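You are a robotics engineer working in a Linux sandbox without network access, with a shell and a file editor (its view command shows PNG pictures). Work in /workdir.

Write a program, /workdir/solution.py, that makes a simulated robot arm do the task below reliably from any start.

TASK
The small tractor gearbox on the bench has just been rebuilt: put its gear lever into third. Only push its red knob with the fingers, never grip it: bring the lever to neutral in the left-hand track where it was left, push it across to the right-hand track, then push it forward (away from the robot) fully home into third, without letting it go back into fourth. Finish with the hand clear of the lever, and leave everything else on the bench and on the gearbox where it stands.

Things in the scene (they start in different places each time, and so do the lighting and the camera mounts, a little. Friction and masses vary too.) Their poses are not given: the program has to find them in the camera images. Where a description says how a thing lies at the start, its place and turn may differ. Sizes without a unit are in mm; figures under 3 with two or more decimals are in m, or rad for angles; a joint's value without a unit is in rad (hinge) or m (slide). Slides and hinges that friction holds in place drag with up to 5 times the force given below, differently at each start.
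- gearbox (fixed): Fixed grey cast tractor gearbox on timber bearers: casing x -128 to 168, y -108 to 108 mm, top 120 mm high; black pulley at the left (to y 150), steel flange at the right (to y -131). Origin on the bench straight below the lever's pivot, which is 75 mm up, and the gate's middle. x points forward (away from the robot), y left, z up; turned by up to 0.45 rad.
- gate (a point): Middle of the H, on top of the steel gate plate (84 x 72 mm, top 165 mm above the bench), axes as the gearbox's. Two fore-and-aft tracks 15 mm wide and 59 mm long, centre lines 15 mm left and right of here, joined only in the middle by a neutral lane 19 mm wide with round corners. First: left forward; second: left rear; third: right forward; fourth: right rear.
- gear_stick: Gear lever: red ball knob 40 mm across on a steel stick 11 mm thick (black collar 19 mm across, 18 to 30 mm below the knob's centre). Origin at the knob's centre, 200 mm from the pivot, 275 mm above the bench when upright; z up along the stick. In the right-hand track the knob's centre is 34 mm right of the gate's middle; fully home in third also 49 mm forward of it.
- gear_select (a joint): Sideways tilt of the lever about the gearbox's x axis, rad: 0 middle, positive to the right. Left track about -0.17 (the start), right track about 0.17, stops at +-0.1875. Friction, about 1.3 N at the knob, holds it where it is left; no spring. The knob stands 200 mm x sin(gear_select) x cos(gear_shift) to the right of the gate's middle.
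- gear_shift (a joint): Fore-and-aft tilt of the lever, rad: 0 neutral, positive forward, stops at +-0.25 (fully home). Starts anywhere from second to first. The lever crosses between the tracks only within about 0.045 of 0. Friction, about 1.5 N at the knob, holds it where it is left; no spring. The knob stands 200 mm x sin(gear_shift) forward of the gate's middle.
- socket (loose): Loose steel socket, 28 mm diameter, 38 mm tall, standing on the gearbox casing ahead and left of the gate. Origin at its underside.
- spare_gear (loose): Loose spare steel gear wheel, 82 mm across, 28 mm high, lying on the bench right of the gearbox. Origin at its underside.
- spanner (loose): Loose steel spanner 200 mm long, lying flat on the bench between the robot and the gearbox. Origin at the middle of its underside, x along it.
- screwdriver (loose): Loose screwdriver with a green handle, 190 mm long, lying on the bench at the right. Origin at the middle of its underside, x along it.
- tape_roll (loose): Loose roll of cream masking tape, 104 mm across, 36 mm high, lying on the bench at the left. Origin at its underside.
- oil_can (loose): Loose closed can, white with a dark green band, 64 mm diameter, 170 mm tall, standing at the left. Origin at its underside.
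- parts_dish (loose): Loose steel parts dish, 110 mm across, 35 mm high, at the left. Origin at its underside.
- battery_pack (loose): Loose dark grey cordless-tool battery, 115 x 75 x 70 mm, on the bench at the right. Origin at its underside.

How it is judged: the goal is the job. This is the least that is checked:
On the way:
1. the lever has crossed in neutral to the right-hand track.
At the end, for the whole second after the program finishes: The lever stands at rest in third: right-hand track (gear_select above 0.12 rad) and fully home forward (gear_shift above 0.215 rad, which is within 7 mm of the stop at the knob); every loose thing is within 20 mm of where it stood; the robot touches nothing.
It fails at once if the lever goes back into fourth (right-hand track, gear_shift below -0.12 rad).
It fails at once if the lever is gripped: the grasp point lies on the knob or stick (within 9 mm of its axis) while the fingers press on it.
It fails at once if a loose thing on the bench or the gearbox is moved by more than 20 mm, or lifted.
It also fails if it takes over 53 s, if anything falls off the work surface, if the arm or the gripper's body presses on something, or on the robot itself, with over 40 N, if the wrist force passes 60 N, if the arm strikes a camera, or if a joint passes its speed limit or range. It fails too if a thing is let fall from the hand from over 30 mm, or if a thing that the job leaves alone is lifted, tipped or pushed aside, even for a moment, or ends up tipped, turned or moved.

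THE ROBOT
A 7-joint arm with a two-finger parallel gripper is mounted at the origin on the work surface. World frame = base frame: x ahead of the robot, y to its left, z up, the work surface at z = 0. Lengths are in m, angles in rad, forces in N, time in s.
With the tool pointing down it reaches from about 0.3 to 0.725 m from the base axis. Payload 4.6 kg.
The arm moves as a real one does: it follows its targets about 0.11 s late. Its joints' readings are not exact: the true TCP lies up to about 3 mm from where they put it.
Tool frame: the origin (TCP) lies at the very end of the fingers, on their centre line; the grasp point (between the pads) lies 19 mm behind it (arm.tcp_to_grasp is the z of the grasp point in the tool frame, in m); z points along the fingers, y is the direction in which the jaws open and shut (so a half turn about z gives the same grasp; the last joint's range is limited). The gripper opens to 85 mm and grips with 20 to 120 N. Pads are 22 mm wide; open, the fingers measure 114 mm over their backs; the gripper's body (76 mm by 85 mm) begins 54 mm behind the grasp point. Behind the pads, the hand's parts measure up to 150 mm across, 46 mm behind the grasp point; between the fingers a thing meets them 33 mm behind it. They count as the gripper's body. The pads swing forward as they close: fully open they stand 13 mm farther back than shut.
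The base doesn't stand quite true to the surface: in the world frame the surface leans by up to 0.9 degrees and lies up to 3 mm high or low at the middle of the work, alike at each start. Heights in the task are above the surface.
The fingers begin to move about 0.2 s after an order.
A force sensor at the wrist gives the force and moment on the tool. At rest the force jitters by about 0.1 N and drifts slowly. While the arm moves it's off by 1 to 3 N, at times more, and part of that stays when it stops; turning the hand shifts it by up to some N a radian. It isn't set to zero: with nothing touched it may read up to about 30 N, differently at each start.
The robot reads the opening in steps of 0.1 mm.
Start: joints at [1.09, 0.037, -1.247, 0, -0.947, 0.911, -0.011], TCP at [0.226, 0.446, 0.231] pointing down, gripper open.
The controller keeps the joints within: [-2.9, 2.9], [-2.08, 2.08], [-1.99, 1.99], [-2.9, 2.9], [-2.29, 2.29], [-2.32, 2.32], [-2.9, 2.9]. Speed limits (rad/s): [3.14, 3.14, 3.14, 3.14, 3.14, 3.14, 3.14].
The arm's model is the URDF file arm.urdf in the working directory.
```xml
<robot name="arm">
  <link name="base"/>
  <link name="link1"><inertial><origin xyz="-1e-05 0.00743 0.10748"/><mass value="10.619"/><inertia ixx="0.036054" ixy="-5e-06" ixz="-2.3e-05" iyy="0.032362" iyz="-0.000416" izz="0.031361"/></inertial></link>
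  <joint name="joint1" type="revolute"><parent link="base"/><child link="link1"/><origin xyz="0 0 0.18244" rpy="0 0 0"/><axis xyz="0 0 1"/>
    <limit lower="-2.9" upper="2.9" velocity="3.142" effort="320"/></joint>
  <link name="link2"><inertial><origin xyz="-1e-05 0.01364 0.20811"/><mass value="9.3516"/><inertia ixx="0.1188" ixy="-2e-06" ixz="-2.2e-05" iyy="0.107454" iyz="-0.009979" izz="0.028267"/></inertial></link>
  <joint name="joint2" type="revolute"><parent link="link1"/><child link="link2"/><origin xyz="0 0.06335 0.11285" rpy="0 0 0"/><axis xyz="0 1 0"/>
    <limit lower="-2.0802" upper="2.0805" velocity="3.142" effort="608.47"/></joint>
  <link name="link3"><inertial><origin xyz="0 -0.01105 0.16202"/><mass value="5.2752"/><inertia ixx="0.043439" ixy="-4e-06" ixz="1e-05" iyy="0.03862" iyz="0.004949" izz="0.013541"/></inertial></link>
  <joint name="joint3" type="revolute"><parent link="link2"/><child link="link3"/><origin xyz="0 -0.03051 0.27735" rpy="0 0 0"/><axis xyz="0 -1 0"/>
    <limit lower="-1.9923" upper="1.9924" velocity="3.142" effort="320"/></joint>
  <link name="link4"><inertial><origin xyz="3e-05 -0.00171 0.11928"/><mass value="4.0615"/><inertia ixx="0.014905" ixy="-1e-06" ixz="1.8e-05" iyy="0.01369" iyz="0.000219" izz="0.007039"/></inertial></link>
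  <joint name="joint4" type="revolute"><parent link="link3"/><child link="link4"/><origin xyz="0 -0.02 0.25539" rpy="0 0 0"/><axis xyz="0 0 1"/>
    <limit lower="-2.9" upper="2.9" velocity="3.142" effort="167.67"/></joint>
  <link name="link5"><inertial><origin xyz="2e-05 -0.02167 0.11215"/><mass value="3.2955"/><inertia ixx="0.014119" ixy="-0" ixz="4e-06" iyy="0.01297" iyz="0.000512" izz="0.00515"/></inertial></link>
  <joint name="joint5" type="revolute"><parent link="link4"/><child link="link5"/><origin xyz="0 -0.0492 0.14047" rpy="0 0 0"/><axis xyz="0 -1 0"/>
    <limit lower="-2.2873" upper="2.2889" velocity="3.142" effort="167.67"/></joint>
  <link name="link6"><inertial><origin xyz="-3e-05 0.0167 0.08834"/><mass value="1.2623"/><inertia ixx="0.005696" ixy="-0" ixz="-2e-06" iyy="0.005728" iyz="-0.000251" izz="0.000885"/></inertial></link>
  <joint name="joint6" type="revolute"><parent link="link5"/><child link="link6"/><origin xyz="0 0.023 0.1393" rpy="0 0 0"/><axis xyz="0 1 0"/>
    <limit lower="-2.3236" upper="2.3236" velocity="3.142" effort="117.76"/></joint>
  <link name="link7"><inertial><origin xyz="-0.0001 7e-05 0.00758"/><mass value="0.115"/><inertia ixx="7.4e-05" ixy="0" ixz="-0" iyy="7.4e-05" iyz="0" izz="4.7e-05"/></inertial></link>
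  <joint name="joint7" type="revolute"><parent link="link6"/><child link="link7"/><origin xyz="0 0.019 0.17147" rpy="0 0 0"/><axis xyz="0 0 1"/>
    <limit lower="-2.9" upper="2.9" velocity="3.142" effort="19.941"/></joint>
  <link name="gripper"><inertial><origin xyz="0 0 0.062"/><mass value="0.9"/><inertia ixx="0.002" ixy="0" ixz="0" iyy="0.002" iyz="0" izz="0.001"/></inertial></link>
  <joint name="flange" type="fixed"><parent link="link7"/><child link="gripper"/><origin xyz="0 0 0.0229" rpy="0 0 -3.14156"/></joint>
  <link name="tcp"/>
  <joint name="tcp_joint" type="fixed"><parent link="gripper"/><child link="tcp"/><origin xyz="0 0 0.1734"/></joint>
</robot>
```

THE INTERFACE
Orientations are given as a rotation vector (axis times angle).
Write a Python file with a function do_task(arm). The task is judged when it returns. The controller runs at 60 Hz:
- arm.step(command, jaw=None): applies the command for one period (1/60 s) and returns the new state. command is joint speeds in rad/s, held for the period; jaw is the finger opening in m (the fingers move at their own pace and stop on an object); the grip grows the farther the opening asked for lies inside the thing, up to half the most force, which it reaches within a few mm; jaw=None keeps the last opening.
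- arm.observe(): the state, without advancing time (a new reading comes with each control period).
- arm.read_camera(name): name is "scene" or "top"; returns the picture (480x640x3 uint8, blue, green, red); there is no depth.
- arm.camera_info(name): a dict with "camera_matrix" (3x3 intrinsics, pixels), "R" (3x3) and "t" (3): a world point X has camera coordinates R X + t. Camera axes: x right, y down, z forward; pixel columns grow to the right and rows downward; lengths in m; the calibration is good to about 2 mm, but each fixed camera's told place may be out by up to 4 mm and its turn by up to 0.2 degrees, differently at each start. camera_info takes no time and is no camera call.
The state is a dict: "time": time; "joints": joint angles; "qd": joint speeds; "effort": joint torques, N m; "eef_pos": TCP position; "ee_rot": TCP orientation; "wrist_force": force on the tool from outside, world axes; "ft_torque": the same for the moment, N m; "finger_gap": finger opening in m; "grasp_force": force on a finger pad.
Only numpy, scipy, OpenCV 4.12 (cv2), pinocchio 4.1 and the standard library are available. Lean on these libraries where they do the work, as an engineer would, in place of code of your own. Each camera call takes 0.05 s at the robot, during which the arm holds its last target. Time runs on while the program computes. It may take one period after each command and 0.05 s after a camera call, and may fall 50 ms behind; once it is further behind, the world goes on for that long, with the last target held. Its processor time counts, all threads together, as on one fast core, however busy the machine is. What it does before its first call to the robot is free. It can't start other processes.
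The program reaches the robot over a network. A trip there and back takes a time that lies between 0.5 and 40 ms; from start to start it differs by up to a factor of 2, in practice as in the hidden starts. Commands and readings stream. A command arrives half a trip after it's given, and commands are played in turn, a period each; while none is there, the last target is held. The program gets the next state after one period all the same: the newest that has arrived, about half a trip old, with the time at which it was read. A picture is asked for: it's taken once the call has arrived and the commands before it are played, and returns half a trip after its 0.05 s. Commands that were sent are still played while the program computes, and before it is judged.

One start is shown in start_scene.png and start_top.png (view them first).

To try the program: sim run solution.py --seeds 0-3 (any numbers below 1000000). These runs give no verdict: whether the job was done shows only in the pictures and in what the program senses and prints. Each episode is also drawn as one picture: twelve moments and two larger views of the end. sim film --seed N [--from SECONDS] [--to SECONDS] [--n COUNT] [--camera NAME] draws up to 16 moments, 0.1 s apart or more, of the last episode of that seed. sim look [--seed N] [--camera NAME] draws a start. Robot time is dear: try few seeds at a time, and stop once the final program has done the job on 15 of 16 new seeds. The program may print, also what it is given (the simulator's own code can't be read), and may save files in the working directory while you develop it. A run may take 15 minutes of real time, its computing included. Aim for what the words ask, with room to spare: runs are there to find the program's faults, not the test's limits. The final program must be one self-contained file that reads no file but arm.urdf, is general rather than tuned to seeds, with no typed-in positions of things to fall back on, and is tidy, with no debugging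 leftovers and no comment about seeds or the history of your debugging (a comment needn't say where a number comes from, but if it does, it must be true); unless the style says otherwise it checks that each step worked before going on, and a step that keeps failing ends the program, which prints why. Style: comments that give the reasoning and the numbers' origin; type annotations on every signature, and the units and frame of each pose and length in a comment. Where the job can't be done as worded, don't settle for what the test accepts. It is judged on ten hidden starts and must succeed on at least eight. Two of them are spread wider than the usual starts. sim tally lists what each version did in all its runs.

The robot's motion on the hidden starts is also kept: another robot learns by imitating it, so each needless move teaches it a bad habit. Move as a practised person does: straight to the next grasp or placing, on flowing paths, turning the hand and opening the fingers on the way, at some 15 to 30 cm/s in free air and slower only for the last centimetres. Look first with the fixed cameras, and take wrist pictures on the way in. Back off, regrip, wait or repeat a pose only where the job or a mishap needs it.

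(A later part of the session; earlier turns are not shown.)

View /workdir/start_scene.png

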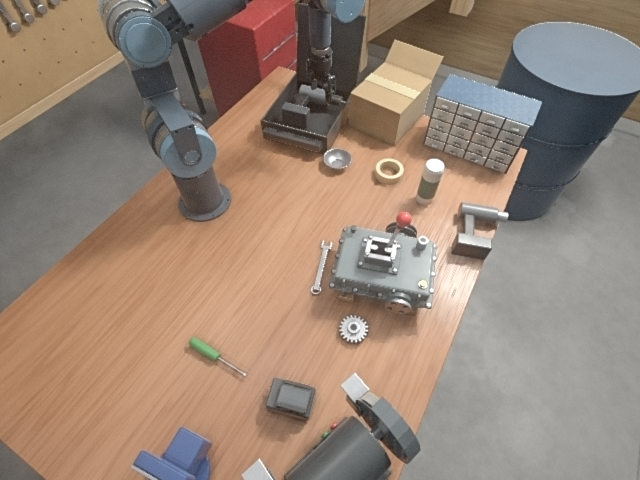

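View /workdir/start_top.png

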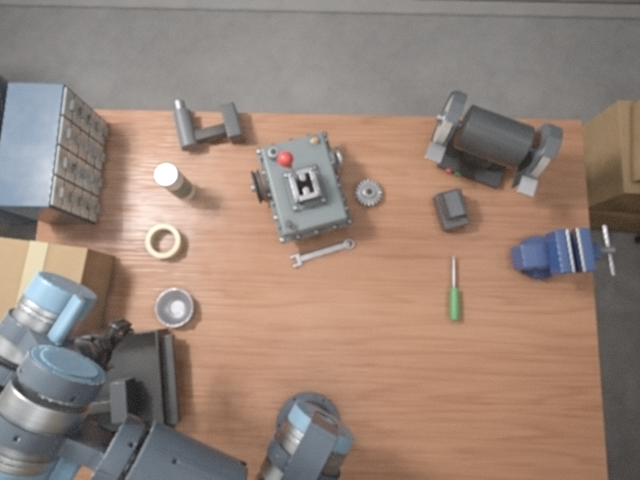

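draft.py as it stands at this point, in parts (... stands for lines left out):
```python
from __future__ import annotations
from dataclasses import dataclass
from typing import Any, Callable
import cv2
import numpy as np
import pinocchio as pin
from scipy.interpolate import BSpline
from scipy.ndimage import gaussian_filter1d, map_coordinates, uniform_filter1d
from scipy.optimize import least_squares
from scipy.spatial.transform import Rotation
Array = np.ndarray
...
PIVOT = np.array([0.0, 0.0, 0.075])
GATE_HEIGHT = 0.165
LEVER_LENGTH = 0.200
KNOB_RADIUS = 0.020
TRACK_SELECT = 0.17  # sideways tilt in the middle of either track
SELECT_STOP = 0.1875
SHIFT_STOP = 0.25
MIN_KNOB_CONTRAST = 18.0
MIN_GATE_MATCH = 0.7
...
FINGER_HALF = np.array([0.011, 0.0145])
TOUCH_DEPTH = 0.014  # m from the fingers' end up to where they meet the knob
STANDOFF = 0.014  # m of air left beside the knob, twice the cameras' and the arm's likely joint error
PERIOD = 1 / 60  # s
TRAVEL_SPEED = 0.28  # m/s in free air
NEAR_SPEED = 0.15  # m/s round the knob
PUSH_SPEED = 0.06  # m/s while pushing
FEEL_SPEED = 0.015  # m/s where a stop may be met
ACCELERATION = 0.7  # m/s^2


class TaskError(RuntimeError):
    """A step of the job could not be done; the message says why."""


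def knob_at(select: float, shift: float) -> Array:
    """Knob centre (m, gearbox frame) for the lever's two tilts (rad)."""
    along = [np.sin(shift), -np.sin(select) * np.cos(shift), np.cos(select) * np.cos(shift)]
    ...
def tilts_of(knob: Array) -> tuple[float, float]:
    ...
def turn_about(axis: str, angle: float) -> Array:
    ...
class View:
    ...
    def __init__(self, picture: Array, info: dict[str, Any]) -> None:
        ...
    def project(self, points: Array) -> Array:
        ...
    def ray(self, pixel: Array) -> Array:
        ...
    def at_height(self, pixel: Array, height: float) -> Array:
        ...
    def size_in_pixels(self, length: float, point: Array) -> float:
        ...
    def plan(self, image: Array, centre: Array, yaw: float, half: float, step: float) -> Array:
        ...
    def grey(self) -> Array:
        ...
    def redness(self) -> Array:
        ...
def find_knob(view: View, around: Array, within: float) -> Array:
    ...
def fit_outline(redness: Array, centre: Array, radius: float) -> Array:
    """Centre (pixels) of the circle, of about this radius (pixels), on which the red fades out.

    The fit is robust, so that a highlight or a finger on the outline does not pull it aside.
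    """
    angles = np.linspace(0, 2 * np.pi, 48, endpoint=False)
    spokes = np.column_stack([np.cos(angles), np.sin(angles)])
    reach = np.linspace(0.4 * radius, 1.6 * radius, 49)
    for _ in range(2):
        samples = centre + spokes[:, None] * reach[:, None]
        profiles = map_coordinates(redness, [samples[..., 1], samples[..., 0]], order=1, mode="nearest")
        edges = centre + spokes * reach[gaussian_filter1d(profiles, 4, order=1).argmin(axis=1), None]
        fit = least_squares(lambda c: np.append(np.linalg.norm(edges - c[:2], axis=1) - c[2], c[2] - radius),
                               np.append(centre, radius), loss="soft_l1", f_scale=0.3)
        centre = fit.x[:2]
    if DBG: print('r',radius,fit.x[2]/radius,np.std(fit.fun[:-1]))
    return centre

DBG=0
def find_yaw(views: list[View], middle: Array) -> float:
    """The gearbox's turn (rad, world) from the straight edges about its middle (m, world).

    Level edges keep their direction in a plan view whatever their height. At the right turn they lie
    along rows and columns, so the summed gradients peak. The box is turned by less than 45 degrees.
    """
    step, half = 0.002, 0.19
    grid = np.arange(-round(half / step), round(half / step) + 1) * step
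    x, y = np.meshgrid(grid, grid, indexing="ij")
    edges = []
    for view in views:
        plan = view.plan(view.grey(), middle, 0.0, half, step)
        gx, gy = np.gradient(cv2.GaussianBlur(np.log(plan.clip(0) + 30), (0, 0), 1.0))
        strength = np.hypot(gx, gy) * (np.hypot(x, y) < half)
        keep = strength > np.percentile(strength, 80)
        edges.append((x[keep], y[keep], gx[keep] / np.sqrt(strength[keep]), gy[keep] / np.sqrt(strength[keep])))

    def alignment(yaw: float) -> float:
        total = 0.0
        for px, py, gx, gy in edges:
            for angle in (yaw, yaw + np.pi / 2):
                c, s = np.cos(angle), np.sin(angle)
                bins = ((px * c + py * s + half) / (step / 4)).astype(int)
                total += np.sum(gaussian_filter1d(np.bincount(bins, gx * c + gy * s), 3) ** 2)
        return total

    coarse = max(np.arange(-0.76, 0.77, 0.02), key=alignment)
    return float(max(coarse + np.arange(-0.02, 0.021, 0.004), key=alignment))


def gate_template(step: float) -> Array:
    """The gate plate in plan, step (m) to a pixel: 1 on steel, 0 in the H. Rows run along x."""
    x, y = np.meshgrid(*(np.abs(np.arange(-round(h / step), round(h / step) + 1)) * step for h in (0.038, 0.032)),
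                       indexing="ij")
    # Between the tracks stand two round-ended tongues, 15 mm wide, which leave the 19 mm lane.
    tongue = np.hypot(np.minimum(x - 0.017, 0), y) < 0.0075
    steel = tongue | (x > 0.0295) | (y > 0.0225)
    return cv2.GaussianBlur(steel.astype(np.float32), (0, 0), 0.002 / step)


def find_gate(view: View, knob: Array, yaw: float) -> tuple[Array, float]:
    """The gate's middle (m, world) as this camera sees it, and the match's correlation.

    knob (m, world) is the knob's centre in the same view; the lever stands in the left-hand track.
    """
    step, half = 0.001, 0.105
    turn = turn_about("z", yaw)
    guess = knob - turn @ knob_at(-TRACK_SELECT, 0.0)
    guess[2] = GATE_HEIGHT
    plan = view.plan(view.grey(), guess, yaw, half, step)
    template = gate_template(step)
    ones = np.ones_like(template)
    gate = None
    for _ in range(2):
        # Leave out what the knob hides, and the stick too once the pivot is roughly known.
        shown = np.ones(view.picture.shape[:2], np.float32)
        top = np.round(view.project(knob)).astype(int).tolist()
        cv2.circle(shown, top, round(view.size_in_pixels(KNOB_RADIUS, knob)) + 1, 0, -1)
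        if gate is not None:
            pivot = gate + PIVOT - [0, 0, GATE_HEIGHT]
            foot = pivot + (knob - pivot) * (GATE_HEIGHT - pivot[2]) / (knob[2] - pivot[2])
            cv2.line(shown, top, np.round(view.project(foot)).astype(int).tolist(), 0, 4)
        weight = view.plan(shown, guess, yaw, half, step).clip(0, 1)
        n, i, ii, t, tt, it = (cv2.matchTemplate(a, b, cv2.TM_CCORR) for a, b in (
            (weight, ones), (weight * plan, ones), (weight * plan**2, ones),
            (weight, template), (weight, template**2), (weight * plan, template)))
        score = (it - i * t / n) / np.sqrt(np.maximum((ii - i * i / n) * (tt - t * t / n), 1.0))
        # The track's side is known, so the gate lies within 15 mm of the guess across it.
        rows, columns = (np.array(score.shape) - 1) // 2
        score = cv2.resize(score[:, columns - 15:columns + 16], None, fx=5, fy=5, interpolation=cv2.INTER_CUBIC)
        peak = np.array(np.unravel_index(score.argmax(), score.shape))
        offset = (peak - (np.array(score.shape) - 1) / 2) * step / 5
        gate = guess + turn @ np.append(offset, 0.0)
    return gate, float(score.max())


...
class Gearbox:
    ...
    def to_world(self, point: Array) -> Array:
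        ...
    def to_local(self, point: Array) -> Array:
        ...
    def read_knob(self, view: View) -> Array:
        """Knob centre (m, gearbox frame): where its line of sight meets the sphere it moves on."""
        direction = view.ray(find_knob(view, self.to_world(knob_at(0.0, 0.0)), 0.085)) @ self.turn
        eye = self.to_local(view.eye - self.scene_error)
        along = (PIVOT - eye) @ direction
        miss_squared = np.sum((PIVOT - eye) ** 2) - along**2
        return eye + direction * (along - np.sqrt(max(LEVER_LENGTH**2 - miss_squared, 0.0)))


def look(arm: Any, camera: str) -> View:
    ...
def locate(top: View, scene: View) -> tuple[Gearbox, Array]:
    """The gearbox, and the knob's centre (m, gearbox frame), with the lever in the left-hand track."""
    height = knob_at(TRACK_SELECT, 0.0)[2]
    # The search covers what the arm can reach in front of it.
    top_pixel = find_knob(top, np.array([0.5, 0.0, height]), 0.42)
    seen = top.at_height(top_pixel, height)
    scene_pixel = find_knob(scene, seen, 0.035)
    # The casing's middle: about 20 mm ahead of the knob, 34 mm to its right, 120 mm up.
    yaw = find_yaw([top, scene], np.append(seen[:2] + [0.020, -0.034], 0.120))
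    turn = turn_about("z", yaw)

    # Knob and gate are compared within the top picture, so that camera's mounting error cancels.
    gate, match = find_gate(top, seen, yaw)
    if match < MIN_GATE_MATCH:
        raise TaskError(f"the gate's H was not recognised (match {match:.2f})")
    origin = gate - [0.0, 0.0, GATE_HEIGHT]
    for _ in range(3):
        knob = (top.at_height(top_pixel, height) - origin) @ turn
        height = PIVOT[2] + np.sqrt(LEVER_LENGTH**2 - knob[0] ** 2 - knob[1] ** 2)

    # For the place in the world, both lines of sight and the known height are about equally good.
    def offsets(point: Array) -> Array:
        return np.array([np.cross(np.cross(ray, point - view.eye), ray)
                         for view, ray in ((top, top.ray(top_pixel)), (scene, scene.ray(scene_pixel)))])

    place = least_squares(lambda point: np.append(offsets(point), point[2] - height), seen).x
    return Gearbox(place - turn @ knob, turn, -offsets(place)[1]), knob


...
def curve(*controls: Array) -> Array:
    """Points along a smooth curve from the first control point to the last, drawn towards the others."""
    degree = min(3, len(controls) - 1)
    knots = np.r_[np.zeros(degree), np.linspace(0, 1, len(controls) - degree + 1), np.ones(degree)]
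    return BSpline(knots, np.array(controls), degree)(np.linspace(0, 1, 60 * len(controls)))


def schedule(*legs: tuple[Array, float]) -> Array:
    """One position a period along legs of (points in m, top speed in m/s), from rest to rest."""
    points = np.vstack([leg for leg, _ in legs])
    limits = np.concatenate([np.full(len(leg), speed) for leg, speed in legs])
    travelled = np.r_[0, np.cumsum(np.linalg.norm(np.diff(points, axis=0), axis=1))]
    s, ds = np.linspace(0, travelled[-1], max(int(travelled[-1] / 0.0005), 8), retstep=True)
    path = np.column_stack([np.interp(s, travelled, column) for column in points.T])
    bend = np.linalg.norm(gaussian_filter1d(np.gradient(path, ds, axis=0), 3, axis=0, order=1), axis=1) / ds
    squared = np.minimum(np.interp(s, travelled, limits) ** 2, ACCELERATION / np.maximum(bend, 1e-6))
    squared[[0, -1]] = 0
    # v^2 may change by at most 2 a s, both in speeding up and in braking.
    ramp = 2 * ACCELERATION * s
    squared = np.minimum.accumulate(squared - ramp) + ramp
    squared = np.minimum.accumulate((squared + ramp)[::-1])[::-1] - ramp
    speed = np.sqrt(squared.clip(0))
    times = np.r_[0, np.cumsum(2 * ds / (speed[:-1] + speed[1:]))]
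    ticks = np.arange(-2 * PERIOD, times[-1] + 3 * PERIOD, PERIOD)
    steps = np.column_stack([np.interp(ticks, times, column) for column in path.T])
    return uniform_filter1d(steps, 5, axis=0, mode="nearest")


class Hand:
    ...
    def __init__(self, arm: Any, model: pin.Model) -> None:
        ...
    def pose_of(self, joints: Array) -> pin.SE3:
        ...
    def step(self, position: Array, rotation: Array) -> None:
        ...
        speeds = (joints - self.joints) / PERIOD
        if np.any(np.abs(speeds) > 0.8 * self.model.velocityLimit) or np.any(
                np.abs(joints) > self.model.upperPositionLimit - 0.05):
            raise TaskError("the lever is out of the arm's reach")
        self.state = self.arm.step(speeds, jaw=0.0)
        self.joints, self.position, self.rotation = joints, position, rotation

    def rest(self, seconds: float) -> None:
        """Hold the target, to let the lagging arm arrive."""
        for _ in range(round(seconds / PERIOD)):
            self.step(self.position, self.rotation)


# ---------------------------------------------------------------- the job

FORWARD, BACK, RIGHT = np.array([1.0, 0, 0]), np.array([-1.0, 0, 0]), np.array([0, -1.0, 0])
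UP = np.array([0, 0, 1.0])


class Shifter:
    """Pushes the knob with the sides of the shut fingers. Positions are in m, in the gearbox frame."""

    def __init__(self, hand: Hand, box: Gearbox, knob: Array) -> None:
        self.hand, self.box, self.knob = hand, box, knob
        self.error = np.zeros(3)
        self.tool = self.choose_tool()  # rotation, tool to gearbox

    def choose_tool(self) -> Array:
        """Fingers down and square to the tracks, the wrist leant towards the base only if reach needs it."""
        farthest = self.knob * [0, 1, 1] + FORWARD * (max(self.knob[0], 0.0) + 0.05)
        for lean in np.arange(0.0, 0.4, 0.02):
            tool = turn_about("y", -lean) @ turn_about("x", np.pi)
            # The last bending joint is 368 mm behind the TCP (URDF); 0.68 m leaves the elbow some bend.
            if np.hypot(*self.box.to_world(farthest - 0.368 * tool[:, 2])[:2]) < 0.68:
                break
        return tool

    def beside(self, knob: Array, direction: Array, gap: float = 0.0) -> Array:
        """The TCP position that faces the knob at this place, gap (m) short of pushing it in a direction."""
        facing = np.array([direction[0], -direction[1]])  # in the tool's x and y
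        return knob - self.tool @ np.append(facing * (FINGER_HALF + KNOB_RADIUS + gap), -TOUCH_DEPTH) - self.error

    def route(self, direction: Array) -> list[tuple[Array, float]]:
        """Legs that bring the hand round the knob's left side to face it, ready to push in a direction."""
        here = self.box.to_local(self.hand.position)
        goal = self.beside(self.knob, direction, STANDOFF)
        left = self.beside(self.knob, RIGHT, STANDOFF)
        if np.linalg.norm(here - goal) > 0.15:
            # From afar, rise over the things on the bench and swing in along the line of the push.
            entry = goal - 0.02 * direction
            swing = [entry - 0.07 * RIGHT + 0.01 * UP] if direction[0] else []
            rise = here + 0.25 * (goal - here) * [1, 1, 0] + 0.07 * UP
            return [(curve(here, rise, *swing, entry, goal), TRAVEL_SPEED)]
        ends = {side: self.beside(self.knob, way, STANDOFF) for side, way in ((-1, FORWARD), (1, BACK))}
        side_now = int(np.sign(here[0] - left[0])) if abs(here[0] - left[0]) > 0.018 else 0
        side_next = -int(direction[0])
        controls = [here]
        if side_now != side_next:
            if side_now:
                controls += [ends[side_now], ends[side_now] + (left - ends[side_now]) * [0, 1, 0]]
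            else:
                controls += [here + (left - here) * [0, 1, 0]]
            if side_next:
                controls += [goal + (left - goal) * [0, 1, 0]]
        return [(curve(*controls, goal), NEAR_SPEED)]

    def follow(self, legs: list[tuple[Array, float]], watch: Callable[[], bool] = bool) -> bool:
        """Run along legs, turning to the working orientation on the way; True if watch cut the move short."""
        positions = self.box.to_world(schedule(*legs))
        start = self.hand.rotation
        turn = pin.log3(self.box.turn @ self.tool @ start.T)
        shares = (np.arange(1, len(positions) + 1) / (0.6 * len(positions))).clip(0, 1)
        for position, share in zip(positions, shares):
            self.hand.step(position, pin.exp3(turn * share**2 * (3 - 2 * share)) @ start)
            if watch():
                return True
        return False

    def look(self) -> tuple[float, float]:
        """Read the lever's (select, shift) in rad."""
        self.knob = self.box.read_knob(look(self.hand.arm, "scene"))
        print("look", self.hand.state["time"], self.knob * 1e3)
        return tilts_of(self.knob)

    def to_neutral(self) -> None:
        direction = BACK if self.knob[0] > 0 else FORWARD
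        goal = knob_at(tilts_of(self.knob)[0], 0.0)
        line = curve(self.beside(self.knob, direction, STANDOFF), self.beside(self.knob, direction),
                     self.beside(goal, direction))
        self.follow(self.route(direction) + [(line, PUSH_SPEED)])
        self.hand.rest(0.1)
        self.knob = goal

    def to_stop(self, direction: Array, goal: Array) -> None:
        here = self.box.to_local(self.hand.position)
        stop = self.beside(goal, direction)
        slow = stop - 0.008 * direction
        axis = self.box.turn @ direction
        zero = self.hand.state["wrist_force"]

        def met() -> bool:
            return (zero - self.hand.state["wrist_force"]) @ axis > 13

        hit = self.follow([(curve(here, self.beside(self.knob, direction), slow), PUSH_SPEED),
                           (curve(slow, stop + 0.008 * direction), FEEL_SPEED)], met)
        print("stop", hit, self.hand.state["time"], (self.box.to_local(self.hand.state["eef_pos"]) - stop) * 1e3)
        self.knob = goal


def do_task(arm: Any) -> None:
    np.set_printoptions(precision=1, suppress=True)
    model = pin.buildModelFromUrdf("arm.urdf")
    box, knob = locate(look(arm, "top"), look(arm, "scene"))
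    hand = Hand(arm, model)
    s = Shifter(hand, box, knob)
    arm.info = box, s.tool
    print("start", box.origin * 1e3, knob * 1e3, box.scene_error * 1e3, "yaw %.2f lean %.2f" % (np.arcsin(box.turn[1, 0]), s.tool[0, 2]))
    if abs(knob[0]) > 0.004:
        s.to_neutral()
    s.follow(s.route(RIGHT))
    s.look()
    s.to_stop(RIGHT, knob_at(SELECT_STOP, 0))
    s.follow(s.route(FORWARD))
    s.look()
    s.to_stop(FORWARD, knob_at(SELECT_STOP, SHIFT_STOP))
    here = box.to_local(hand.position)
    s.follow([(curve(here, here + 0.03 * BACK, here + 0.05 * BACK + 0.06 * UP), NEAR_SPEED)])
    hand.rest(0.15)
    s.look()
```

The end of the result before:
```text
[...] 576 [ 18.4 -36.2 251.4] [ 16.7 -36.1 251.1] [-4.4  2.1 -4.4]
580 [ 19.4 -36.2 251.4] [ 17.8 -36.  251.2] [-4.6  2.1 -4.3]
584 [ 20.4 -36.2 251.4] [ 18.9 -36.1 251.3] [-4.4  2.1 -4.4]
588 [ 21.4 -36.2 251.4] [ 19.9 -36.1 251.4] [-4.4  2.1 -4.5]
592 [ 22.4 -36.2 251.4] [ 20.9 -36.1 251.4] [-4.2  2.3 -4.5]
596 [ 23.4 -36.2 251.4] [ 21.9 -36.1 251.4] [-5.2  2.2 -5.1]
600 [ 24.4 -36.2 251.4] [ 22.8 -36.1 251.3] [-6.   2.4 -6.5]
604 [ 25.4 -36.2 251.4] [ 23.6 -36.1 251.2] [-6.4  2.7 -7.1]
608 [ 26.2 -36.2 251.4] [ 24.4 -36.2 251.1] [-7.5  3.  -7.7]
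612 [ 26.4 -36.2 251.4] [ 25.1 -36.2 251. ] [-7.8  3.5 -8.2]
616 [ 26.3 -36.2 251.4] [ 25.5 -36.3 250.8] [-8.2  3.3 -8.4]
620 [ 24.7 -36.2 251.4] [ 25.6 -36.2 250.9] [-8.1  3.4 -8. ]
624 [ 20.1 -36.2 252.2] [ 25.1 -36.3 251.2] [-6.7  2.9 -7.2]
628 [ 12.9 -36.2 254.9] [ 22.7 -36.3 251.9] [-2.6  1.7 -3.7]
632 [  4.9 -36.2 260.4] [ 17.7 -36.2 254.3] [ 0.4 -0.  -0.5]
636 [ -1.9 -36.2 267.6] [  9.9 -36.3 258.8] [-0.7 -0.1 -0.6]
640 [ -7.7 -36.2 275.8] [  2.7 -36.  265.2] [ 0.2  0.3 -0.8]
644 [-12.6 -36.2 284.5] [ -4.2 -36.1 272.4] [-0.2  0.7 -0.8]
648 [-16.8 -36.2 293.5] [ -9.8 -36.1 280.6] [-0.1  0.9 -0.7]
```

```bash
cd /workdir; python3 - <<'E'
s=open('draft.py').read()
head='''"""Shift the tractor gearbox into third by pushing its knob with the sides of the shut fingers.

The fixed cameras give the gearbox's pose and the lever's tilt. The hand then makes up to three pushes
(to neutral, across, forward) and swings round the knob between them. The scene camera checks each
push, and the next push is chosen from what it sees.

Lengths are in m, angles in rad, forces in N. "World" is the robot's base frame. The gearbox frame has
its origin on the bench below the lever's pivot, x forward along the tracks, y left and z up.
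"""
from __future__ import annotations

from collections import Counter
from dataclasses import dataclass
from typing import Any

import cv2
import numpy as np
import pinocchio as pin
from scipy.interpolate import BSpline
from scipy.ndimage import gaussian_filter1d, map_coordinates, uniform_filter1d
from scipy.optimize import least_squares
from scipy.spatial.transform import Rotation

Array = np.ndarray
Leg = tuple[Array, float]  # points of a path (m) and the top speed along them (m/s)

cv2.setNumThreads(1)  # every thread's time is charged, so more of them gain nothing

# The gearbox, from the task's description (m and rad, gearbox frame).
PIVOT = np.array([0.0, 0.0, 0.075])
GATE_HEIGHT = 0.165
LEVER_LENGTH = 0.200
KNOB_RADIUS = 0.020
TRACK_SELECT = 0.17  # sideways tilt in the middle of either track
SELECT_STOP = 0.1875
SHIFT_STOP = 0.25
FORWARD, LEFT, UP = np.eye(3)
BACK, RIGHT = -FORWARD, -LEFT

# What counts as done (rad), each with room for the cameras' error of about 0.01 rad.
NEUTRAL_AT_START = 0.025  # the lane admits 0.045; a lever nearer than this needs no first push
NEUTRAL_AFTER_PUSH = 0.035
IN_RIGHT_TRACK = 0.145  # the stick just clears the tongue between the tracks
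HOME = 0.235
MAX_TRIES = 3  # for each of the three pushes

# Vision.
MIN_KNOB_CONTRAST = 12.0  # in levels of redness
MIN_GATE_MATCH = 0.7  # correlation; a true match gives about 0.9
KNOB_BIAS = 0.0025  # m: measured; the readings at a track's two ends were centred this far forward

# The shut fingers as a pusher. Half their size (m) along the tool's x and y: the pads are 22 mm wide,
# and a finger is at most (114 - 85) / 2 mm thick.
FINGER_HALF = np.array([0.011, 0.0145])
TOUCH_DEPTH = 0.017  # m from the fingers' end up to where they first meet the knob
STANDOFF = 0.015  # m of air left beside the knob, about twice the cameras' and the arm's error together
GIVE = 0.0008  # m/N: measured; the fingers fall this far behind their target under a side load
MAX_DRAG = 8.0  # N: the lever's friction is at most 5 x 1.5 N
STOP_FORCE = 3.0  # N above the lever's drag: it has met a stop
JAM_FORCE = 22.0  # N: more than drag and a felt stop together, and well under the wrist's 60 N

PERIOD = 1 / 60  # s
LAG = 0.11  # s by which the arm follows its target
TRAVEL_SPEED = 0.28  # m/s in free air
NEAR_SPEED = 0.16  # m/s round the knob
PUSH_SPEED = 0.07  # m/s
FEEL_SPEED = 0.025  # m/s where a stop is due; the lag then adds about 3 mm, or 2 N
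ACCELERATION = 0.7  # m/s^2


'''
mid=s[s.index('class TaskError'):s.index('# ---------------------------------------------------------------- the job')]
mid=mid.replace("    if DBG: print('r',radius,fit.x[2]/radius,np.std(fit.fun[:-1]))\n    return centre\n\nDBG=0\n","    return centre\n\n\n")
mid=mid.replace("""                               np.append(centre, radius), loss""","""                            np.append(centre, radius), loss""")
mid=mid.replace("tuple[Array, float]) -> Array:\n    \"\"\"One position a period along legs of (points in m, top speed in m/s), from rest to rest.","Leg) -> Array:\n    \"\"\"One position (m, in the legs' frame) for each period along the legs, from rest to rest.")
mid=mid.replace('''    return Gearbox(place - turn @ knob, turn, -offsets(place)[1]), knob
''','''    origin = place - turn @ knob
    bias = KNOB_BIAS * FORWARD
    return Gearbox(origin, turn, turn @ bias - offsets(place)[1]), knob - bias
''')
mid=mid.replace('''        return eye + direction * (along - np.sqrt(max(LEVER_LENGTH**2 - miss_squared, 0.0)))
''','''        knob = eye + direction * (along - np.sqrt(max(LEVER_LENGTH**2 - miss_squared, 0.0)))
        select, shift = tilts_of(knob)
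        if abs(select) > SELECT_STOP + 0.06 or abs(shift) > SHIFT_STOP + 0.06:
            raise TaskError("the knob is seen where the gate cannot let it be")
        return knob
''')
mid=mid.replace('''        # Leave out what the knob hides''','''        # Correlate, leaving out what the knob hides''').replace("and the stick too once the pivot is roughly known","and the stick too once the pivot is known")
mid=mid.replace('''    x, y = np.meshgrid(*(np.abs(''','''    # It reaches 38 x 32 mm from the middle, a little inside the plate's rim.
    x, y = np.meshgrid(*(np.abs(''')
mid=mid.replace('''    step, half = 0.002, 0.19
''','''    step, half = 0.002, 0.19  # m: about a pixel, and the casing's half diagonal
''').replace('''    step, half = 0.001, 0.105
''','''    step, half = 0.001, 0.105  # m: room for the template wherever the lever stands along its track
''').replace("Points along a smooth curve from","Points (m, any one frame) along a smooth curve from").replace(''' last, drawn towards the others."""''',''' last."""''')
mid=mid.replace('''    def rest(self''','''    def force(self) -> Array:
        """The wrist's reading (N, world), which is not zeroed."""
        return np.asarray(self.state["wrist_force"], float)

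    def rest(self''').replace('"""Hold the target, to let the lagging arm arrive."""','"""Hold the target for a time (s), to let the lagging arm arrive."""')
job='''# ---------------------------------------------------------------- the job


class Shifter:
    """Pushes the knob with the sides of the shut fingers. Positions are in m, in the gearbox frame."""

    def __init__(self, hand: Hand, box: Gearbox, knob: Array) -> None:
        self.hand, self.box = hand, box
        self.knob = knob  # its centre, as last seen or pushed
        self.error = np.zeros(3)  # how far the hand has been found to lie from where it is sent
        self.tool = self.choose_tool()  # rotation, tool to gearbox

    def choose_tool(self) -> Array:
        """Fingers down and square to the tracks, the wrist leant towards the base only if reach needs it."""
        farthest = self.knob + FORWARD * (max(-self.knob[0], 0.0) + 0.05)
        for lean in np.arange(0.0, 0.4, 0.02):
            tool = turn_about("y", -lean) @ turn_about("x", np.pi)
            # Joint 6 is 368 mm behind the TCP (URDF). Within 0.68 m of the base axis the elbow stays bent.
            if np.hypot(*self.box.to_world(farthest - 0.368 * tool[:, 2])[:2]) < 0.68:
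                break
        return tool

    def here(self) -> Array:
        """The TCP's target."""
        return self.box.to_local(self.hand.position)

    def beside(self, knob: Array, direction: Array, gap: float = 0.0) -> Array:
        """The TCP position that faces a knob at this place, gap (m) short of pushing it in a direction."""
        facing = direction[:2] * [1, -1]  # in the tool's x and y
        return knob - self.tool @ np.append(facing * (FINGER_HALF + KNOB_RADIUS + gap), -TOUCH_DEPTH) - self.error

    def route(self, direction: Array) -> Leg:
        """The way round the knob's left side to the place from which a push in this direction starts."""
        # Stations 45 degrees apart, from ahead of the knob (0) by its left (2) to behind it (4).
        # The corner stations stand wider, as the curve cuts inside them.
        ways = [BACK, BACK + RIGHT, RIGHT, FORWARD + RIGHT, FORWARD]
        ring = [self.beside(self.knob, way, STANDOFF * (1.4 if i % 2 else 1)) for i, way in enumerate(ways)]
        last = 2 + 2 * round(direction[0])
        here, goal = self.here(), ring[last]
        if np.linalg.norm(here - goal) > 0.15:
            # From afar: rise from the things on the bench, keep wide of the knob, and swing into line.
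            rise = here + 0.2 * (goal - here) * [1, 1, 0] + 0.07 * UP
            swing = {0: [ring[2] + 0.03 * LEFT, ring[1] + 0.01 * (FORWARD + LEFT)], 2: [], 4: [ring[3] + 0.02 * BACK]}
            return curve(here, rise, *swing[last], goal - 0.012 * direction, goal), TRAVEL_SPEED
        x, y = (here - self.beside(self.knob, np.zeros(3)))[:2]
        first = 2 * round(np.arctan2(abs(y), x) / (np.pi / 2))
        stations = ring[first:last + 1] if first <= last else ring[last:first + 1][::-1]
        return curve(here, *stations), NEAR_SPEED

    def plan(self, *legs: Leg) -> list[tuple[Array, Array]]:
        """TCP poses (m, world) for each period along legs, taking up the working orientation on the way."""
        positions = self.box.to_world(schedule(*legs))
        start = self.hand.rotation
        turn = pin.log3(self.box.turn @ self.tool @ start.T)
        # The turn is over by the time the hand nears the knob.
        remaining = np.linalg.norm(positions - self.box.to_world(self.knob), axis=1)
        shares = np.linspace(0, 1, max(int(np.argmax(remaining < 0.09)), 2))
        shares = np.r_[shares, np.ones(len(positions) - len(shares))]
        return [(position, pin.exp3(turn * share**2 * (3 - 2 * share)) @ start)
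                for position, share in zip(positions, shares)]

    def move(self, leg: Leg) -> None:
        """Move through free air."""
        for position, rotation in self.plan(leg):
            self.hand.step(position, rotation)

    def stroke(self, direction: Array, select: float, shift: float) -> Array:
        """TCP positions that carry the knob along its arc to these tilts (rad).

        The ball's near side rises as the lever tilts away; rising with it lets it roll, not rub.
        """
        tilts = np.linspace(tilts_of(self.knob), (select, shift), 120)
        return np.array([self.beside(knob_at(*tilt), direction) + KNOB_RADIUS * np.linalg.norm(tilt - tilts[0]) * UP
                         for tilt in tilts])

    def push(self, direction: Array, stroke: Array, to_stop: bool) -> None:
        """Get into place and push along a stroke (TCP positions), then on until a stop is felt if to_stop."""
        route = self.route(direction)
        legs = [route, (curve(route[0][-1], stroke[0]), PUSH_SPEED)]
        feel_from = np.inf
        if to_stop:
            # Slow down 6 mm early and go up to 14 mm beyond: the place's error plus the give at STOP_FORCE.
            feel_from = stroke[-1] @ direction - 0.006
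            brisk = stroke @ direction < feel_from
            beyond = np.linspace(stroke[-1], stroke[-1] + 0.014 * direction, 30)
            legs += [(stroke[brisk], PUSH_SPEED), (np.vstack([stroke[~brisk], beyond]), FEEL_SPEED)]
        else:
            legs.append((stroke, PUSH_SPEED))

        axis = self.box.turn @ direction
        poses = self.plan(*legs)
        progress = self.box.to_local(np.array([position for position, _ in poses])) @ direction
        # The sensor's zero wanders as the arm moves, so it is taken anew until the fingers are about to touch.
        free_until = np.flatnonzero(progress < stroke[0] @ direction - 0.6 * STANDOFF).max(initial=0)
        zero, load, drag, lead = self.hand.force(), 0.0, 0.0, 0.0
        for tick, (position, rotation) in enumerate(poses):
            self.hand.step(position + lead * axis, rotation)
            if tick <= free_until:
                zero = zero + 0.2 * (self.hand.force() - zero)
                continue
            load += 0.4 * ((zero - self.hand.force()) @ axis - load)
            if progress[tick] < feel_from:
                # Lead the fingers by as much as the drag bends them back, so the knob ends where it is meant to.
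                drag = load
                lead += 0.08 * (GIVE * np.clip(drag, 0.0, MAX_DRAG) - lead)
            if load > min(drag + STOP_FORCE, JAM_FORCE):
                break
        if not to_stop:
            self.hand.rest(LAG)
        travel = self.here() - lead * direction - stroke[0]
        self.knob = self.knob + direction * np.clip(travel @ direction, 0.0, (stroke[-1] - stroke[0]) @ direction)
        self.knob[2] = PIVOT[2] + np.sqrt(LEVER_LENGTH**2 - self.knob[0] ** 2 - self.knob[1] ** 2)

    def look(self) -> None:
        """Read where the knob is. The hand must be left of it or behind it, out of the scene camera's way."""
        self.knob = self.box.read_knob(look(self.hand.arm, "scene"))

    def to_neutral(self) -> None:
        """Push the lever along its track to neutral, and check from where the push across starts."""
        select, shift = tilts_of(self.knob)
        direction = BACK if shift > 0 else FORWARD
        self.push(direction, self.stroke(direction, select, 0.0), to_stop=False)
        self.move(self.route(RIGHT))
        self.look()
        # A small miss is the hand's own offset, which later pushes allow for.
        self.error += FORWARD * np.clip(self.knob[0], -0.008, 0.008)

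    def across(self) -> None:
        """Push the lever through the lane to its right-hand stop, and check from behind it."""
        self.push(RIGHT, self.stroke(RIGHT, SELECT_STOP, tilts_of(self.knob)[1]), to_stop=True)
        self.move(self.route(FORWARD))
        self.look()

    def into_third(self) -> None:
        """Push the lever forward to its stop, draw the hand back and up, and check."""
        self.push(FORWARD, self.stroke(FORWARD, tilts_of(self.knob)[0], SHIFT_STOP), to_stop=True)
        here = self.here()
        self.move((curve(here, here + 0.035 * BACK, here + 0.06 * BACK + 0.05 * UP), NEAR_SPEED))
        self.look()

    def shift_into_third(self) -> None:
        """Make whichever push the lever's place calls for, until it is seen to be home in third."""
        tries: Counter[str] = Counter()
        while True:
            select, shift = tilts_of(self.knob)
            # Well forward of the lane, the stick can only be in one track or the other.
            if select > (0.0 if shift > SHIFT_STOP / 2 else IN_RIGHT_TRACK):
                if shift > HOME:
                    return
                step = self.into_third
            elif abs(shift) > (NEUTRAL_AFTER_PUSH if tries else NEUTRAL_AT_START):
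                step = self.to_neutral
            else:
                step = self.across
            tries[step.__name__] += 1
            if tries[step.__name__] > MAX_TRIES:
                raise TaskError(f"the push '{step.__name__}' failed {MAX_TRIES} times; "
                                f"the lever is at select {select:.3f}, shift {shift:.3f} rad")
            step()


def do_task(arm: Any) -> None:
    """Put the gear lever into third, or print why that could not be done."""
    model = pin.buildModelFromUrdf("arm.urdf")
    try:
        box, knob = locate(look(arm, "top"), look(arm, "scene"))
        shifter = Shifter(Hand(arm, model), box, knob)
        shifter.shift_into_third()
    except TaskError as error:
        print(f"Stopped: {error}.")
        return
    print("The lever is in third: select {:.3f}, shift {:.3f} rad.".format(*tilts_of(shifter.knob)))
'''
open('solution.py','w').write(head+mid+job)
E
cat >> wrap.txt <<'E'
np.set_printoptions(precision=1,suppress=True)
_lk=Shifter.look
def _look(s):
    _lk(s); print('look t=%.1f'%s.hand.state['time'],s.knob*1e3)
Shifter.look=_look
_in=Shifter.__init__
def _init(s,h,b,k):
    _in(s,h,b,k); print('start',b.origin*1e3,k*1e3,'yaw %.2f lean %.2f'%(np.arcsin(b.turn[1,0]),s.tool[0,2]))
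Shifter.__init__=_init
E
cat > mock.py <<'E'
# kinematic check: reach, joint speeds, clearance to the knob when not pushing, recovery paths
from solution import *
import solution as S, itertools, time
np.set_printoptions(precision=2,suppress=True,linewidth=200)
m=pin.buildModelFromUrdf('arm.urdf'); dd=m.createData(); fid=m.getFrameId('tcp')
class A:
    def __init__(s): s.q=np.array([1.09,.037,-1.247,0,-.947,.911,-.011]); s.t=0; s.mx=0; s.qa=s.q.copy(); s.qb=s.q.copy(); s.cl=1; s.sh=None; s.acc=0; s.c=np.zeros(7); s.qmax=np.zeros(7);s.zmin=1
    def observe(s): return dict(joints=s.q,time=s.t,wrist_force=np.zeros(3))
    def step(s,c,jaw=None):
        s.q=s.q+c/60; s.t+=1/60; s.mx=max(s.mx,abs(c).max()); s.acc=max(s.acc,abs(c-s.c).max()*60); s.c=c
        s.qa+= (s.q-s.qa)*.23; s.qb+=(s.qa-s.qb)*.23; s.qmax=np.maximum(s.qmax,abs(s.q))
        pin.framesForwardKinematics(m,dd,s.qb); k=dd.oMf[fid].actInv(s.sh.box.to_world(s.sh.knob)); s.zmin=min(s.zmin,dd.oMf[fid].translation[2])
        lat=abs(k[:2])-FINGER_HALF
        if min(abs(k[:2]))>.012 and s.t>0:  # only off the pushing lines
            s.cl=min(s.cl,np.linalg.norm(np.r_[lat.clip(0),max(k[2],0)])-.02)
        return s.observe()
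import sys
res=[]
for x,y,yaw,sh,miss in itertools.product([.42,.56,.7],[-.2,.05,.27],[-.55,.55],[-.25,0,.25],[0]):
    a=A(); b=Gearbox(np.array([x,y,0]),turn_about('z',yaw),np.zeros(3)); s=Shifter(Hand(a,m),b,knob_at(-.17,sh)); a.sh=s
    s.look=lambda: None
    try: s.shift_into_third(); r='ok'
    except TaskError as e: r=str(e)
    print(x,y,yaw,sh,r,'t%.1f v%.2f acc%.1f cl%.0f lean%.2f z%.3f'%(a.t,a.mx,a.acc,a.cl*1e3,s.tool[0,2],a.zmin),a.qmax)
E
python3 mock.py
```

```text
0.42 -0.2 -0.55 -0.25 ok t10.3 v0.85 acc2.4 cl3 lean0.00 z0.231 [1.09 0.47 1.56 0.   1.23 0.99 0.52]
0.42 -0.2 -0.55 0 ok t8.3 v0.73 acc2.4 cl3 lean0.00 z0.231 [1.09 0.3  1.44 0.   1.14 0.99 0.45]
0.42 -0.2 -0.55 0.25 ok t11.0 v0.70 acc2.7 cl3 lean0.00 z0.231 [1.09 0.3  1.4  0.   1.11 1.07 0.38]
0.42 -0.2 0.55 -0.25 ok t10.7 v1.05 acc2.5 cl3 lean0.00 z0.231 [1.09 0.64 1.64 0.   1.34 1.04 1.18]
0.42 -0.2 0.55 0 ok t8.1 v0.85 acc2.5 cl3 lean0.00 z0.231 [1.09 0.46 1.54 0.   1.23 1.04 1.13]
0.42 -0.2 0.55 0.25 ok t10.5 v0.76 acc2.6 cl3 lean0.00 z0.231 [1.09 0.35 1.46 0.   1.16 1.04 1.13]
0.42 0.05 -0.55 -0.25 ok t9.4 v1.29 acc5.3 cl3 lean0.00 z0.231 [1.09 0.37 1.51 0.   1.17 0.94 1.06]
0.42 0.05 -0.55 0 ok t7.5 v1.05 acc4.1 cl3 lean0.00 z0.231 [1.09 0.37 1.51 0.   1.17 0.94 0.95]
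0.42 0.05 -0.55 0.25 ok t10.3 v0.82 acc3.0 cl3 lean0.00 z0.231 [1.09 0.37 1.51 0.   1.17 1.03 0.85]
0.42 0.05 0.55 -0.25 ok t9.8 v0.94 acc3.1 cl3 lean0.00 z0.231 [1.09 0.57 1.64 0.   1.28 0.97 0.58]
0.42 0.05 0.55 0 ok t7.3 v0.71 acc2.3 cl3 lean0.00 z0.231 [1.09 0.29 1.46 0.   1.13 0.97 0.58]
0.42 0.05 0.55 0.25 ok t9.8 v0.63 acc2.3 cl3 lean0.00 z0.231 [1.09 0.29 1.46 0.   1.13 0.97 0.58]
0.42 0.27 -0.55 -0.25 the lever is out of the arm's reach t0.3 v2.49 acc13.0 cl165 lean0.00 z0.231 [1.09 0.04 1.25 0.   0.95 0.96 0.52]
0.42 0.27 -0.55 0 ok t7.0 v2.19 acc11.2 cl3 lean0.00 z0.231 [1.09 0.29 1.33 0.   1.03 1.08 1.31]
0.42 0.27 -0.55 0.25 ok t9.9 v1.66 acc7.3 cl3 lean0.00 z0.231 [1.09 0.46 1.33 0.   1.03 1.17 1.22]
0.42 0.27 0.55 -0.25 ok t9.1 v0.66 acc4.9 cl3 lean0.00 z0.231 [1.09 0.27 1.46 0.   1.12 1.03 0.31]
0.42 0.27 0.55 0 ok t6.7 v0.72 acc5.0 cl3 lean0.00 z0.231 [1.09 0.14 1.32 0.   1.02 1.03 0.29]
0.42 0.27 0.55 0.25 ok t9.4 v0.61 acc3.3 cl3 lean0.00 z0.231 [1.09 0.4  1.32 0.   1.02 1.13 0.25]
0.56 -0.2 -0.55 -0.25 ok t10.4 v0.69 acc2.7 cl3 lean0.00 z0.231 [1.09 0.44 1.37 0.   1.1  1.17 0.47]
0.56 -0.2 -0.55 0 ok t8.5 v0.64 acc3.4 cl3 lean0.00 z0.231 [1.09 0.44 1.32 0.   1.05 1.17 0.46]
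0.56 -0.2 -0.55 0.25 ok t11.3 v0.92 acc4.3 cl3 lean0.06 z0.231 [1.09 0.73 1.31 0.03 1.05 1.34 0.42]
0.56 -0.2 0.55 -0.25 ok t10.8 v0.80 acc3.0 cl3 lean0.00 z0.231 [1.09 0.52 1.49 0.   1.2  1.26 1.02]
0.56 -0.2 0.55 0 ok t8.3 v0.70 acc3.0 cl3 lean0.00 z0.231 [1.09 0.52 1.39 0.   1.11 1.26 1.  ]
0.56 -0.2 0.55 0.25 ok t10.8 v0.77 acc3.3 cl3 lean0.00 z0.231 [1.09 0.52 1.31 0.   1.06 1.26 1.  ]
0.56 0.05 -0.55 -0.25 ok t9.7 v0.96 acc3.6 cl3 lean0.00 z0.231 [1.09 0.42 1.25 0.   0.99 1.16 0.93]
0.56 0.05 -0.55 0 ok t7.8 v0.82 acc3.3 cl3 lean0.00 z0.231 [1.09 0.42 1.25 0.   0.97 1.16 0.86]
0.56 0.05 -0.55 0.25 ok t10.7 v0.80 acc4.4 cl3 lean0.00 z0.231 [1.09 0.74 1.25 0.   0.97 1.39 0.79]
0.56 0.05 0.55 -0.25 ok t9.9 v0.69 acc2.7 cl3 lean0.00 z0.231 [1.09 0.39 1.41 0.   1.11 1.15 0.57]
0.56 0.05 0.55 0 ok t7.6 v0.60 acc2.7 cl3 lean0.00 z0.231 [1.09 0.39 1.25 0.   1.   1.15 0.57]
0.56 0.05 0.55 0.25 ok t10.1 v0.72 acc2.9 cl3 lean0.00 z0.231 [1.09 0.52 1.25 0.   0.97 1.21 0.57]
0.56 0.27 -0.55 -0.25 ok t9.3 v1.60 acc6.5 cl3 lean0.00 z0.231 [1.09 0.74 1.25 0.   0.95 1.4  1.24]
0.56 0.27 -0.55 0 ok t7.5 v1.37 acc5.5 cl3 lean0.00 z0.231 [1.09 0.74 1.25 0.   0.95 1.41 1.17]
0.56 0.27 -0.55 0.25 ok t10.3 v1.19 acc6.8 cl4 lean0.12 z0.231 [1.09 0.94 1.25 0.12 0.95 1.54 1.14]
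0.56 0.27 0.55 -0.25 ok t9.3 v0.58 acc3.2 cl3 lean0.00 z0.231 [1.09 0.59 1.25 0.   0.97 1.27 0.18]
0.56 0.27 0.55 0 ok t7.1 v0.51 acc3.2 cl3 lean0.00 z0.231 [1.09 0.59 1.25 0.   0.95 1.27 0.18]
0.56 0.27 0.55 0.25 ok t9.8 v0.90 acc3.6 cl4 lean0.12 z0.231 [1.09 0.68 1.25 0.02 0.95 1.25 0.2 ]
0.7 -0.2 -0.55 -0.25 ok t10.7 v0.71 acc3.5 cl4 lean0.31 z0.231 [1.09 0.53 1.43 0.19 1.05 0.97 0.6 ]
0.7 -0.2 -0.55 0 ok t8.9 v0.69 acc4.2 cl4 lean0.31 z0.231 [1.09 0.53 1.36 0.18 1.02 0.98 0.56]
0.7 -0.2 -0.55 0.25 ok t11.6 v1.19 acc5.8 cl4 lean0.37 z0.231 [1.09 0.88 1.34 0.2  1.01 1.2  0.53]
0.7 -0.2 0.55 -0.25 ok t11.0 v0.82 acc4.4 cl4 lean0.24 z0.231 [1.09 0.88 1.5  0.21 1.12 1.37 1.02]
0.7 -0.2 0.55 0 ok t8.6 v0.73 acc4.4 cl4 lean0.24 z0.231 [1.09 0.88 1.4  0.21 1.05 1.37 0.99]
0.7 -0.2 0.55 0.25 ok t11.1 v1.04 acc4.3 cl4 lean0.37 z0.231 [1.09 0.71 1.39 0.34 1.02 1.16 1.06]
0.7 0.05 -0.55 -0.25 ok t10.1 v0.87 acc3.7 cl4 lean0.30 z0.231 [1.09 0.64 1.25 0.26 0.97 1.11 0.98]
0.7 0.05 -0.55 0 ok t8.3 v0.76 acc4.8 cl4 lean0.30 z0.231 [1.09 0.64 1.25 0.25 0.96 1.12 0.92]
0.7 0.05 -0.55 0.25 ok t11.1 v1.14 acc7.0 cl4 lean0.37 z0.231 [1.09 0.93 1.25 0.3  0.96 1.3  0.88]
0.7 0.05 0.55 -0.25 ok t10.2 v0.65 acc3.9 cl4 lean0.16 z0.231 [1.09 0.75 1.35 0.09 1.02 1.28 0.6 ]
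0.7 0.05 0.55 0 ok t7.9 v0.63 acc3.9 cl4 lean0.16 z0.231 [1.09 0.75 1.25 0.09 0.97 1.28 0.6 ]
0.7 0.05 0.55 0.25 ok t10.5 v1.00 acc3.9 cl4 lean0.30 z0.231 [1.09 0.66 1.25 0.19 0.96 1.11 0.66]
0.7 0.27 -0.55 -0.25 ok t9.8 v1.28 acc14.2 cl4 lean0.37 z0.231 [1.09 1.15 1.25 0.37 0.95 1.64 1.27]
0.7 0.27 -0.55 0 ok t8.0 v1.58 acc50.9 cl4 lean0.37 z0.231 [1.09 1.16 1.25 0.37 0.95 1.67 1.19]
0.7 0.27 -0.55 0.25 the lever is out of the arm's reach t2.1 v2.19 acc19.4 cl58 lean0.37 z0.231 [1.09 1.03 1.25 0.36 0.95 1.5  1.12]
0.7 0.27 0.55 -0.25 ok t9.7 v0.62 acc3.6 cl4 lean0.31 z0.231 [1.09 0.65 1.36 0.1  0.96 1.03 0.3 ]
0.7 0.27 0.55 0 ok t7.6 v0.65 acc3.6 cl4 lean0.31 z0.231 [1.09 0.65 1.25 0.1  0.95 1.03 0.3 ]
0.7 0.27 0.55 0.25 ok t10.3 v1.20 acc4.7 cl4 lean0.37 z0.231 [1.09 0.82 1.25 0.12 0.95 1.14 0.32]
```

```bash
cd /workdir; python3 - <<'E'
s=open('solution.py').read()
def rep(a,b):
    global s
    assert s.count(a)==1,a
    s=s.replace(a,b)
rep('''        farthest = self.knob + FORWARD * (max(-self.knob[0], 0.0) + 0.05)
''','''        # The TCP goes up to 50 mm ahead of the knob and to its left, and as far right as the other track.
        ahead = max(self.knob[0], 0.0) + 0.05
        farthest = np.array([[ahead, self.knob[1] + 0.05, self.knob[2]], [0.04, -self.knob[1], self.knob[2]]])
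''')
rep('''            if np.hypot(*self.box.to_world(farthest - 0.368 * tool[:, 2])[:2]) < 0.68:''',
'''            if np.linalg.norm(self.box.to_world(farthest - 0.368 * tool[:, 2])[:, :2], axis=1).max() < 0.70:''')
rep("Within 0.68 m","Within 0.70 m")
rep('''            return curve(here, rise, *swing[last], goal - 0.012 * direction, goal), TRAVEL_SPEED
''','''            # A short way is taken slowly enough for the hand to make its turn.
            angle = np.linalg.norm(self.turn_left())
            speed = min(TRAVEL_SPEED, TURN_SPEED * np.linalg.norm(here - goal) / max(angle, 1e-3))
            return curve(here, rise, *swing[last], goal - 0.012 * direction, goal), speed
''')
rep('''        turn = pin.log3(self.box.turn @ self.tool @ start.T)
''','''        turn = self.turn_left()
''')
rep('''    def beside(self''','''    def turn_left(self) -> Array:
        """Rotation vector (rad, world) from the hand's orientation to the working one."""
        return pin.log3(self.box.turn @ self.tool @ self.hand.rotation.T)

    def beside(self''')
s=s.replace('turn_left','turn_to_go')
rep("ACCELERATION = 0.7","TURN_SPEED = 0.9  # rad/s, averaged over the way in\nACCELERATION = 0.7")
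rep('''        return curve(here, *stations), NEAR_SPEED
''','''        if first != last:
            # Draw straight back first: going sideways with the fingers still loaded would drag the knob.
            stations = [(here + 3 * stations[0]) / 4, stations[0] - 0.005 * ways[first], *stations[1:]]
        return curve(here, *stations), NEAR_SPEED
''')
rep("STANDOFF * (1.4 if","STANDOFF * (1.2 if")
open('solution.py','w').write(s)
s=open('mock.py').read()
s=s.replace("s.cl=min(s.cl,np.linalg.norm(np.r_[lat.clip(0),max(k[2],0)])-.02)","s.cls[-1]=min(s.cls[-1],np.linalg.norm(np.r_[lat.clip(0),max(k[2],0)])-.02)").replace("s.cl=1;","s.cl=0; s.cls=[1];")
s=s.replace("    s.look=lambda: None","    s.look=lambda: None\n    def mv(l,f=s.move): a.cls.append(1); f(l); a.cls.append(1)\n    s.move=mv").replace(",a.qmax)",",[round(c*1e3) for c in a.cls if c<.1])").replace("[.42,.56,.7],[-.2,.05,.27]","[.44,.68],[-.16,.25]")
open('mock.py','w').write(s)
E
python3 mock.py
```

```text
0.44 -0.16 -0.55 -0.25 ok t10.5 v0.80 acc2.6 cl0 lean0.00 z0.231 [30, 14, 13]
0.44 -0.16 -0.55 0 ok t8.3 v0.70 acc2.6 cl0 lean0.00 z0.231 [26, 13]
0.44 -0.16 -0.55 0.25 ok t11.2 v0.67 acc2.7 cl0 lean0.00 z0.231 [22, 14, 13]
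0.44 -0.16 0.55 -0.25 ok t10.8 v0.98 acc2.5 cl0 lean0.00 z0.231 [21, 14, 13]
0.44 -0.16 0.55 0 ok t8.2 v0.80 acc2.5 cl0 lean0.00 z0.231 [67, 13]
0.44 -0.16 0.55 0.25 ok t10.8 v0.72 acc2.6 cl0 lean0.00 z0.231 [22, 14, 13]
0.44 0.25 -0.55 -0.25 ok t10.3 v1.21 acc3.2 cl0 lean0.00 z0.231 [31, 14, 14]
0.44 0.25 -0.55 0 ok t7.9 v1.32 acc4.1 cl0 lean0.00 z0.231 [17, 14]
0.44 0.25 -0.55 0.25 ok t10.7 v1.23 acc4.0 cl0 lean0.00 z0.231 [22, 14, 14]
0.44 0.25 0.55 -0.25 ok t9.5 v0.65 acc4.1 cl0 lean0.00 z0.231 [24, 14, 14]
0.44 0.25 0.55 0 ok t7.0 v0.56 acc3.9 cl0 lean0.00 z0.231 [56, 14]
0.44 0.25 0.55 0.25 ok t9.8 v0.60 acc2.9 cl0 lean0.00 z0.231 [22, 14, 14]
0.68 -0.16 -0.55 -0.25 ok t10.8 v0.71 acc3.6 cl0 lean0.24 z0.231 [33, 14, 13]
0.68 -0.16 -0.55 0 ok t8.8 v0.67 acc4.1 cl0 lean0.24 z0.231 [21, 13]
0.68 -0.16 -0.55 0.25 ok t11.8 v0.96 acc4.5 cl0 lean0.37 z0.231 [21, 14, 13]
0.68 -0.16 0.55 -0.25 ok t11.1 v0.80 acc3.5 cl0 lean0.20 z0.231 [23, 14, 13]
0.68 -0.16 0.55 0 ok t8.6 v0.69 acc3.4 cl0 lean0.22 z0.231 [13]
0.68 -0.16 0.55 0.25 ok t11.2 v1.06 acc4.8 cl0 lean0.20 z0.231 [22, 14, 13]
0.68 0.25 -0.55 -0.25 ok t10.3 v1.12 acc4.6 cl0 lean0.37 z0.231 [50, 14, 14]
0.68 0.25 -0.55 0 ok t8.1 v1.15 acc7.5 cl0 lean0.37 z0.231 [13, 14]
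0.68 0.25 -0.55 0.25 the lever is out of the arm's reach t2.2 v2.30 acc23.0 cl0 lean0.37 z0.231 [31]
0.68 0.25 0.55 -0.25 ok t10.0 v0.67 acc3.9 cl0 lean0.20 z0.231 [26, 14, 14]
0.68 0.25 0.55 0 ok t7.7 v0.66 acc3.9 cl0 lean0.20 z0.231 [33, 14]
0.68 0.25 0.55 0.25 ok t10.6 v1.13 acc4.5 cl0 lean0.31 z0.231 [22, 14, 14]
```

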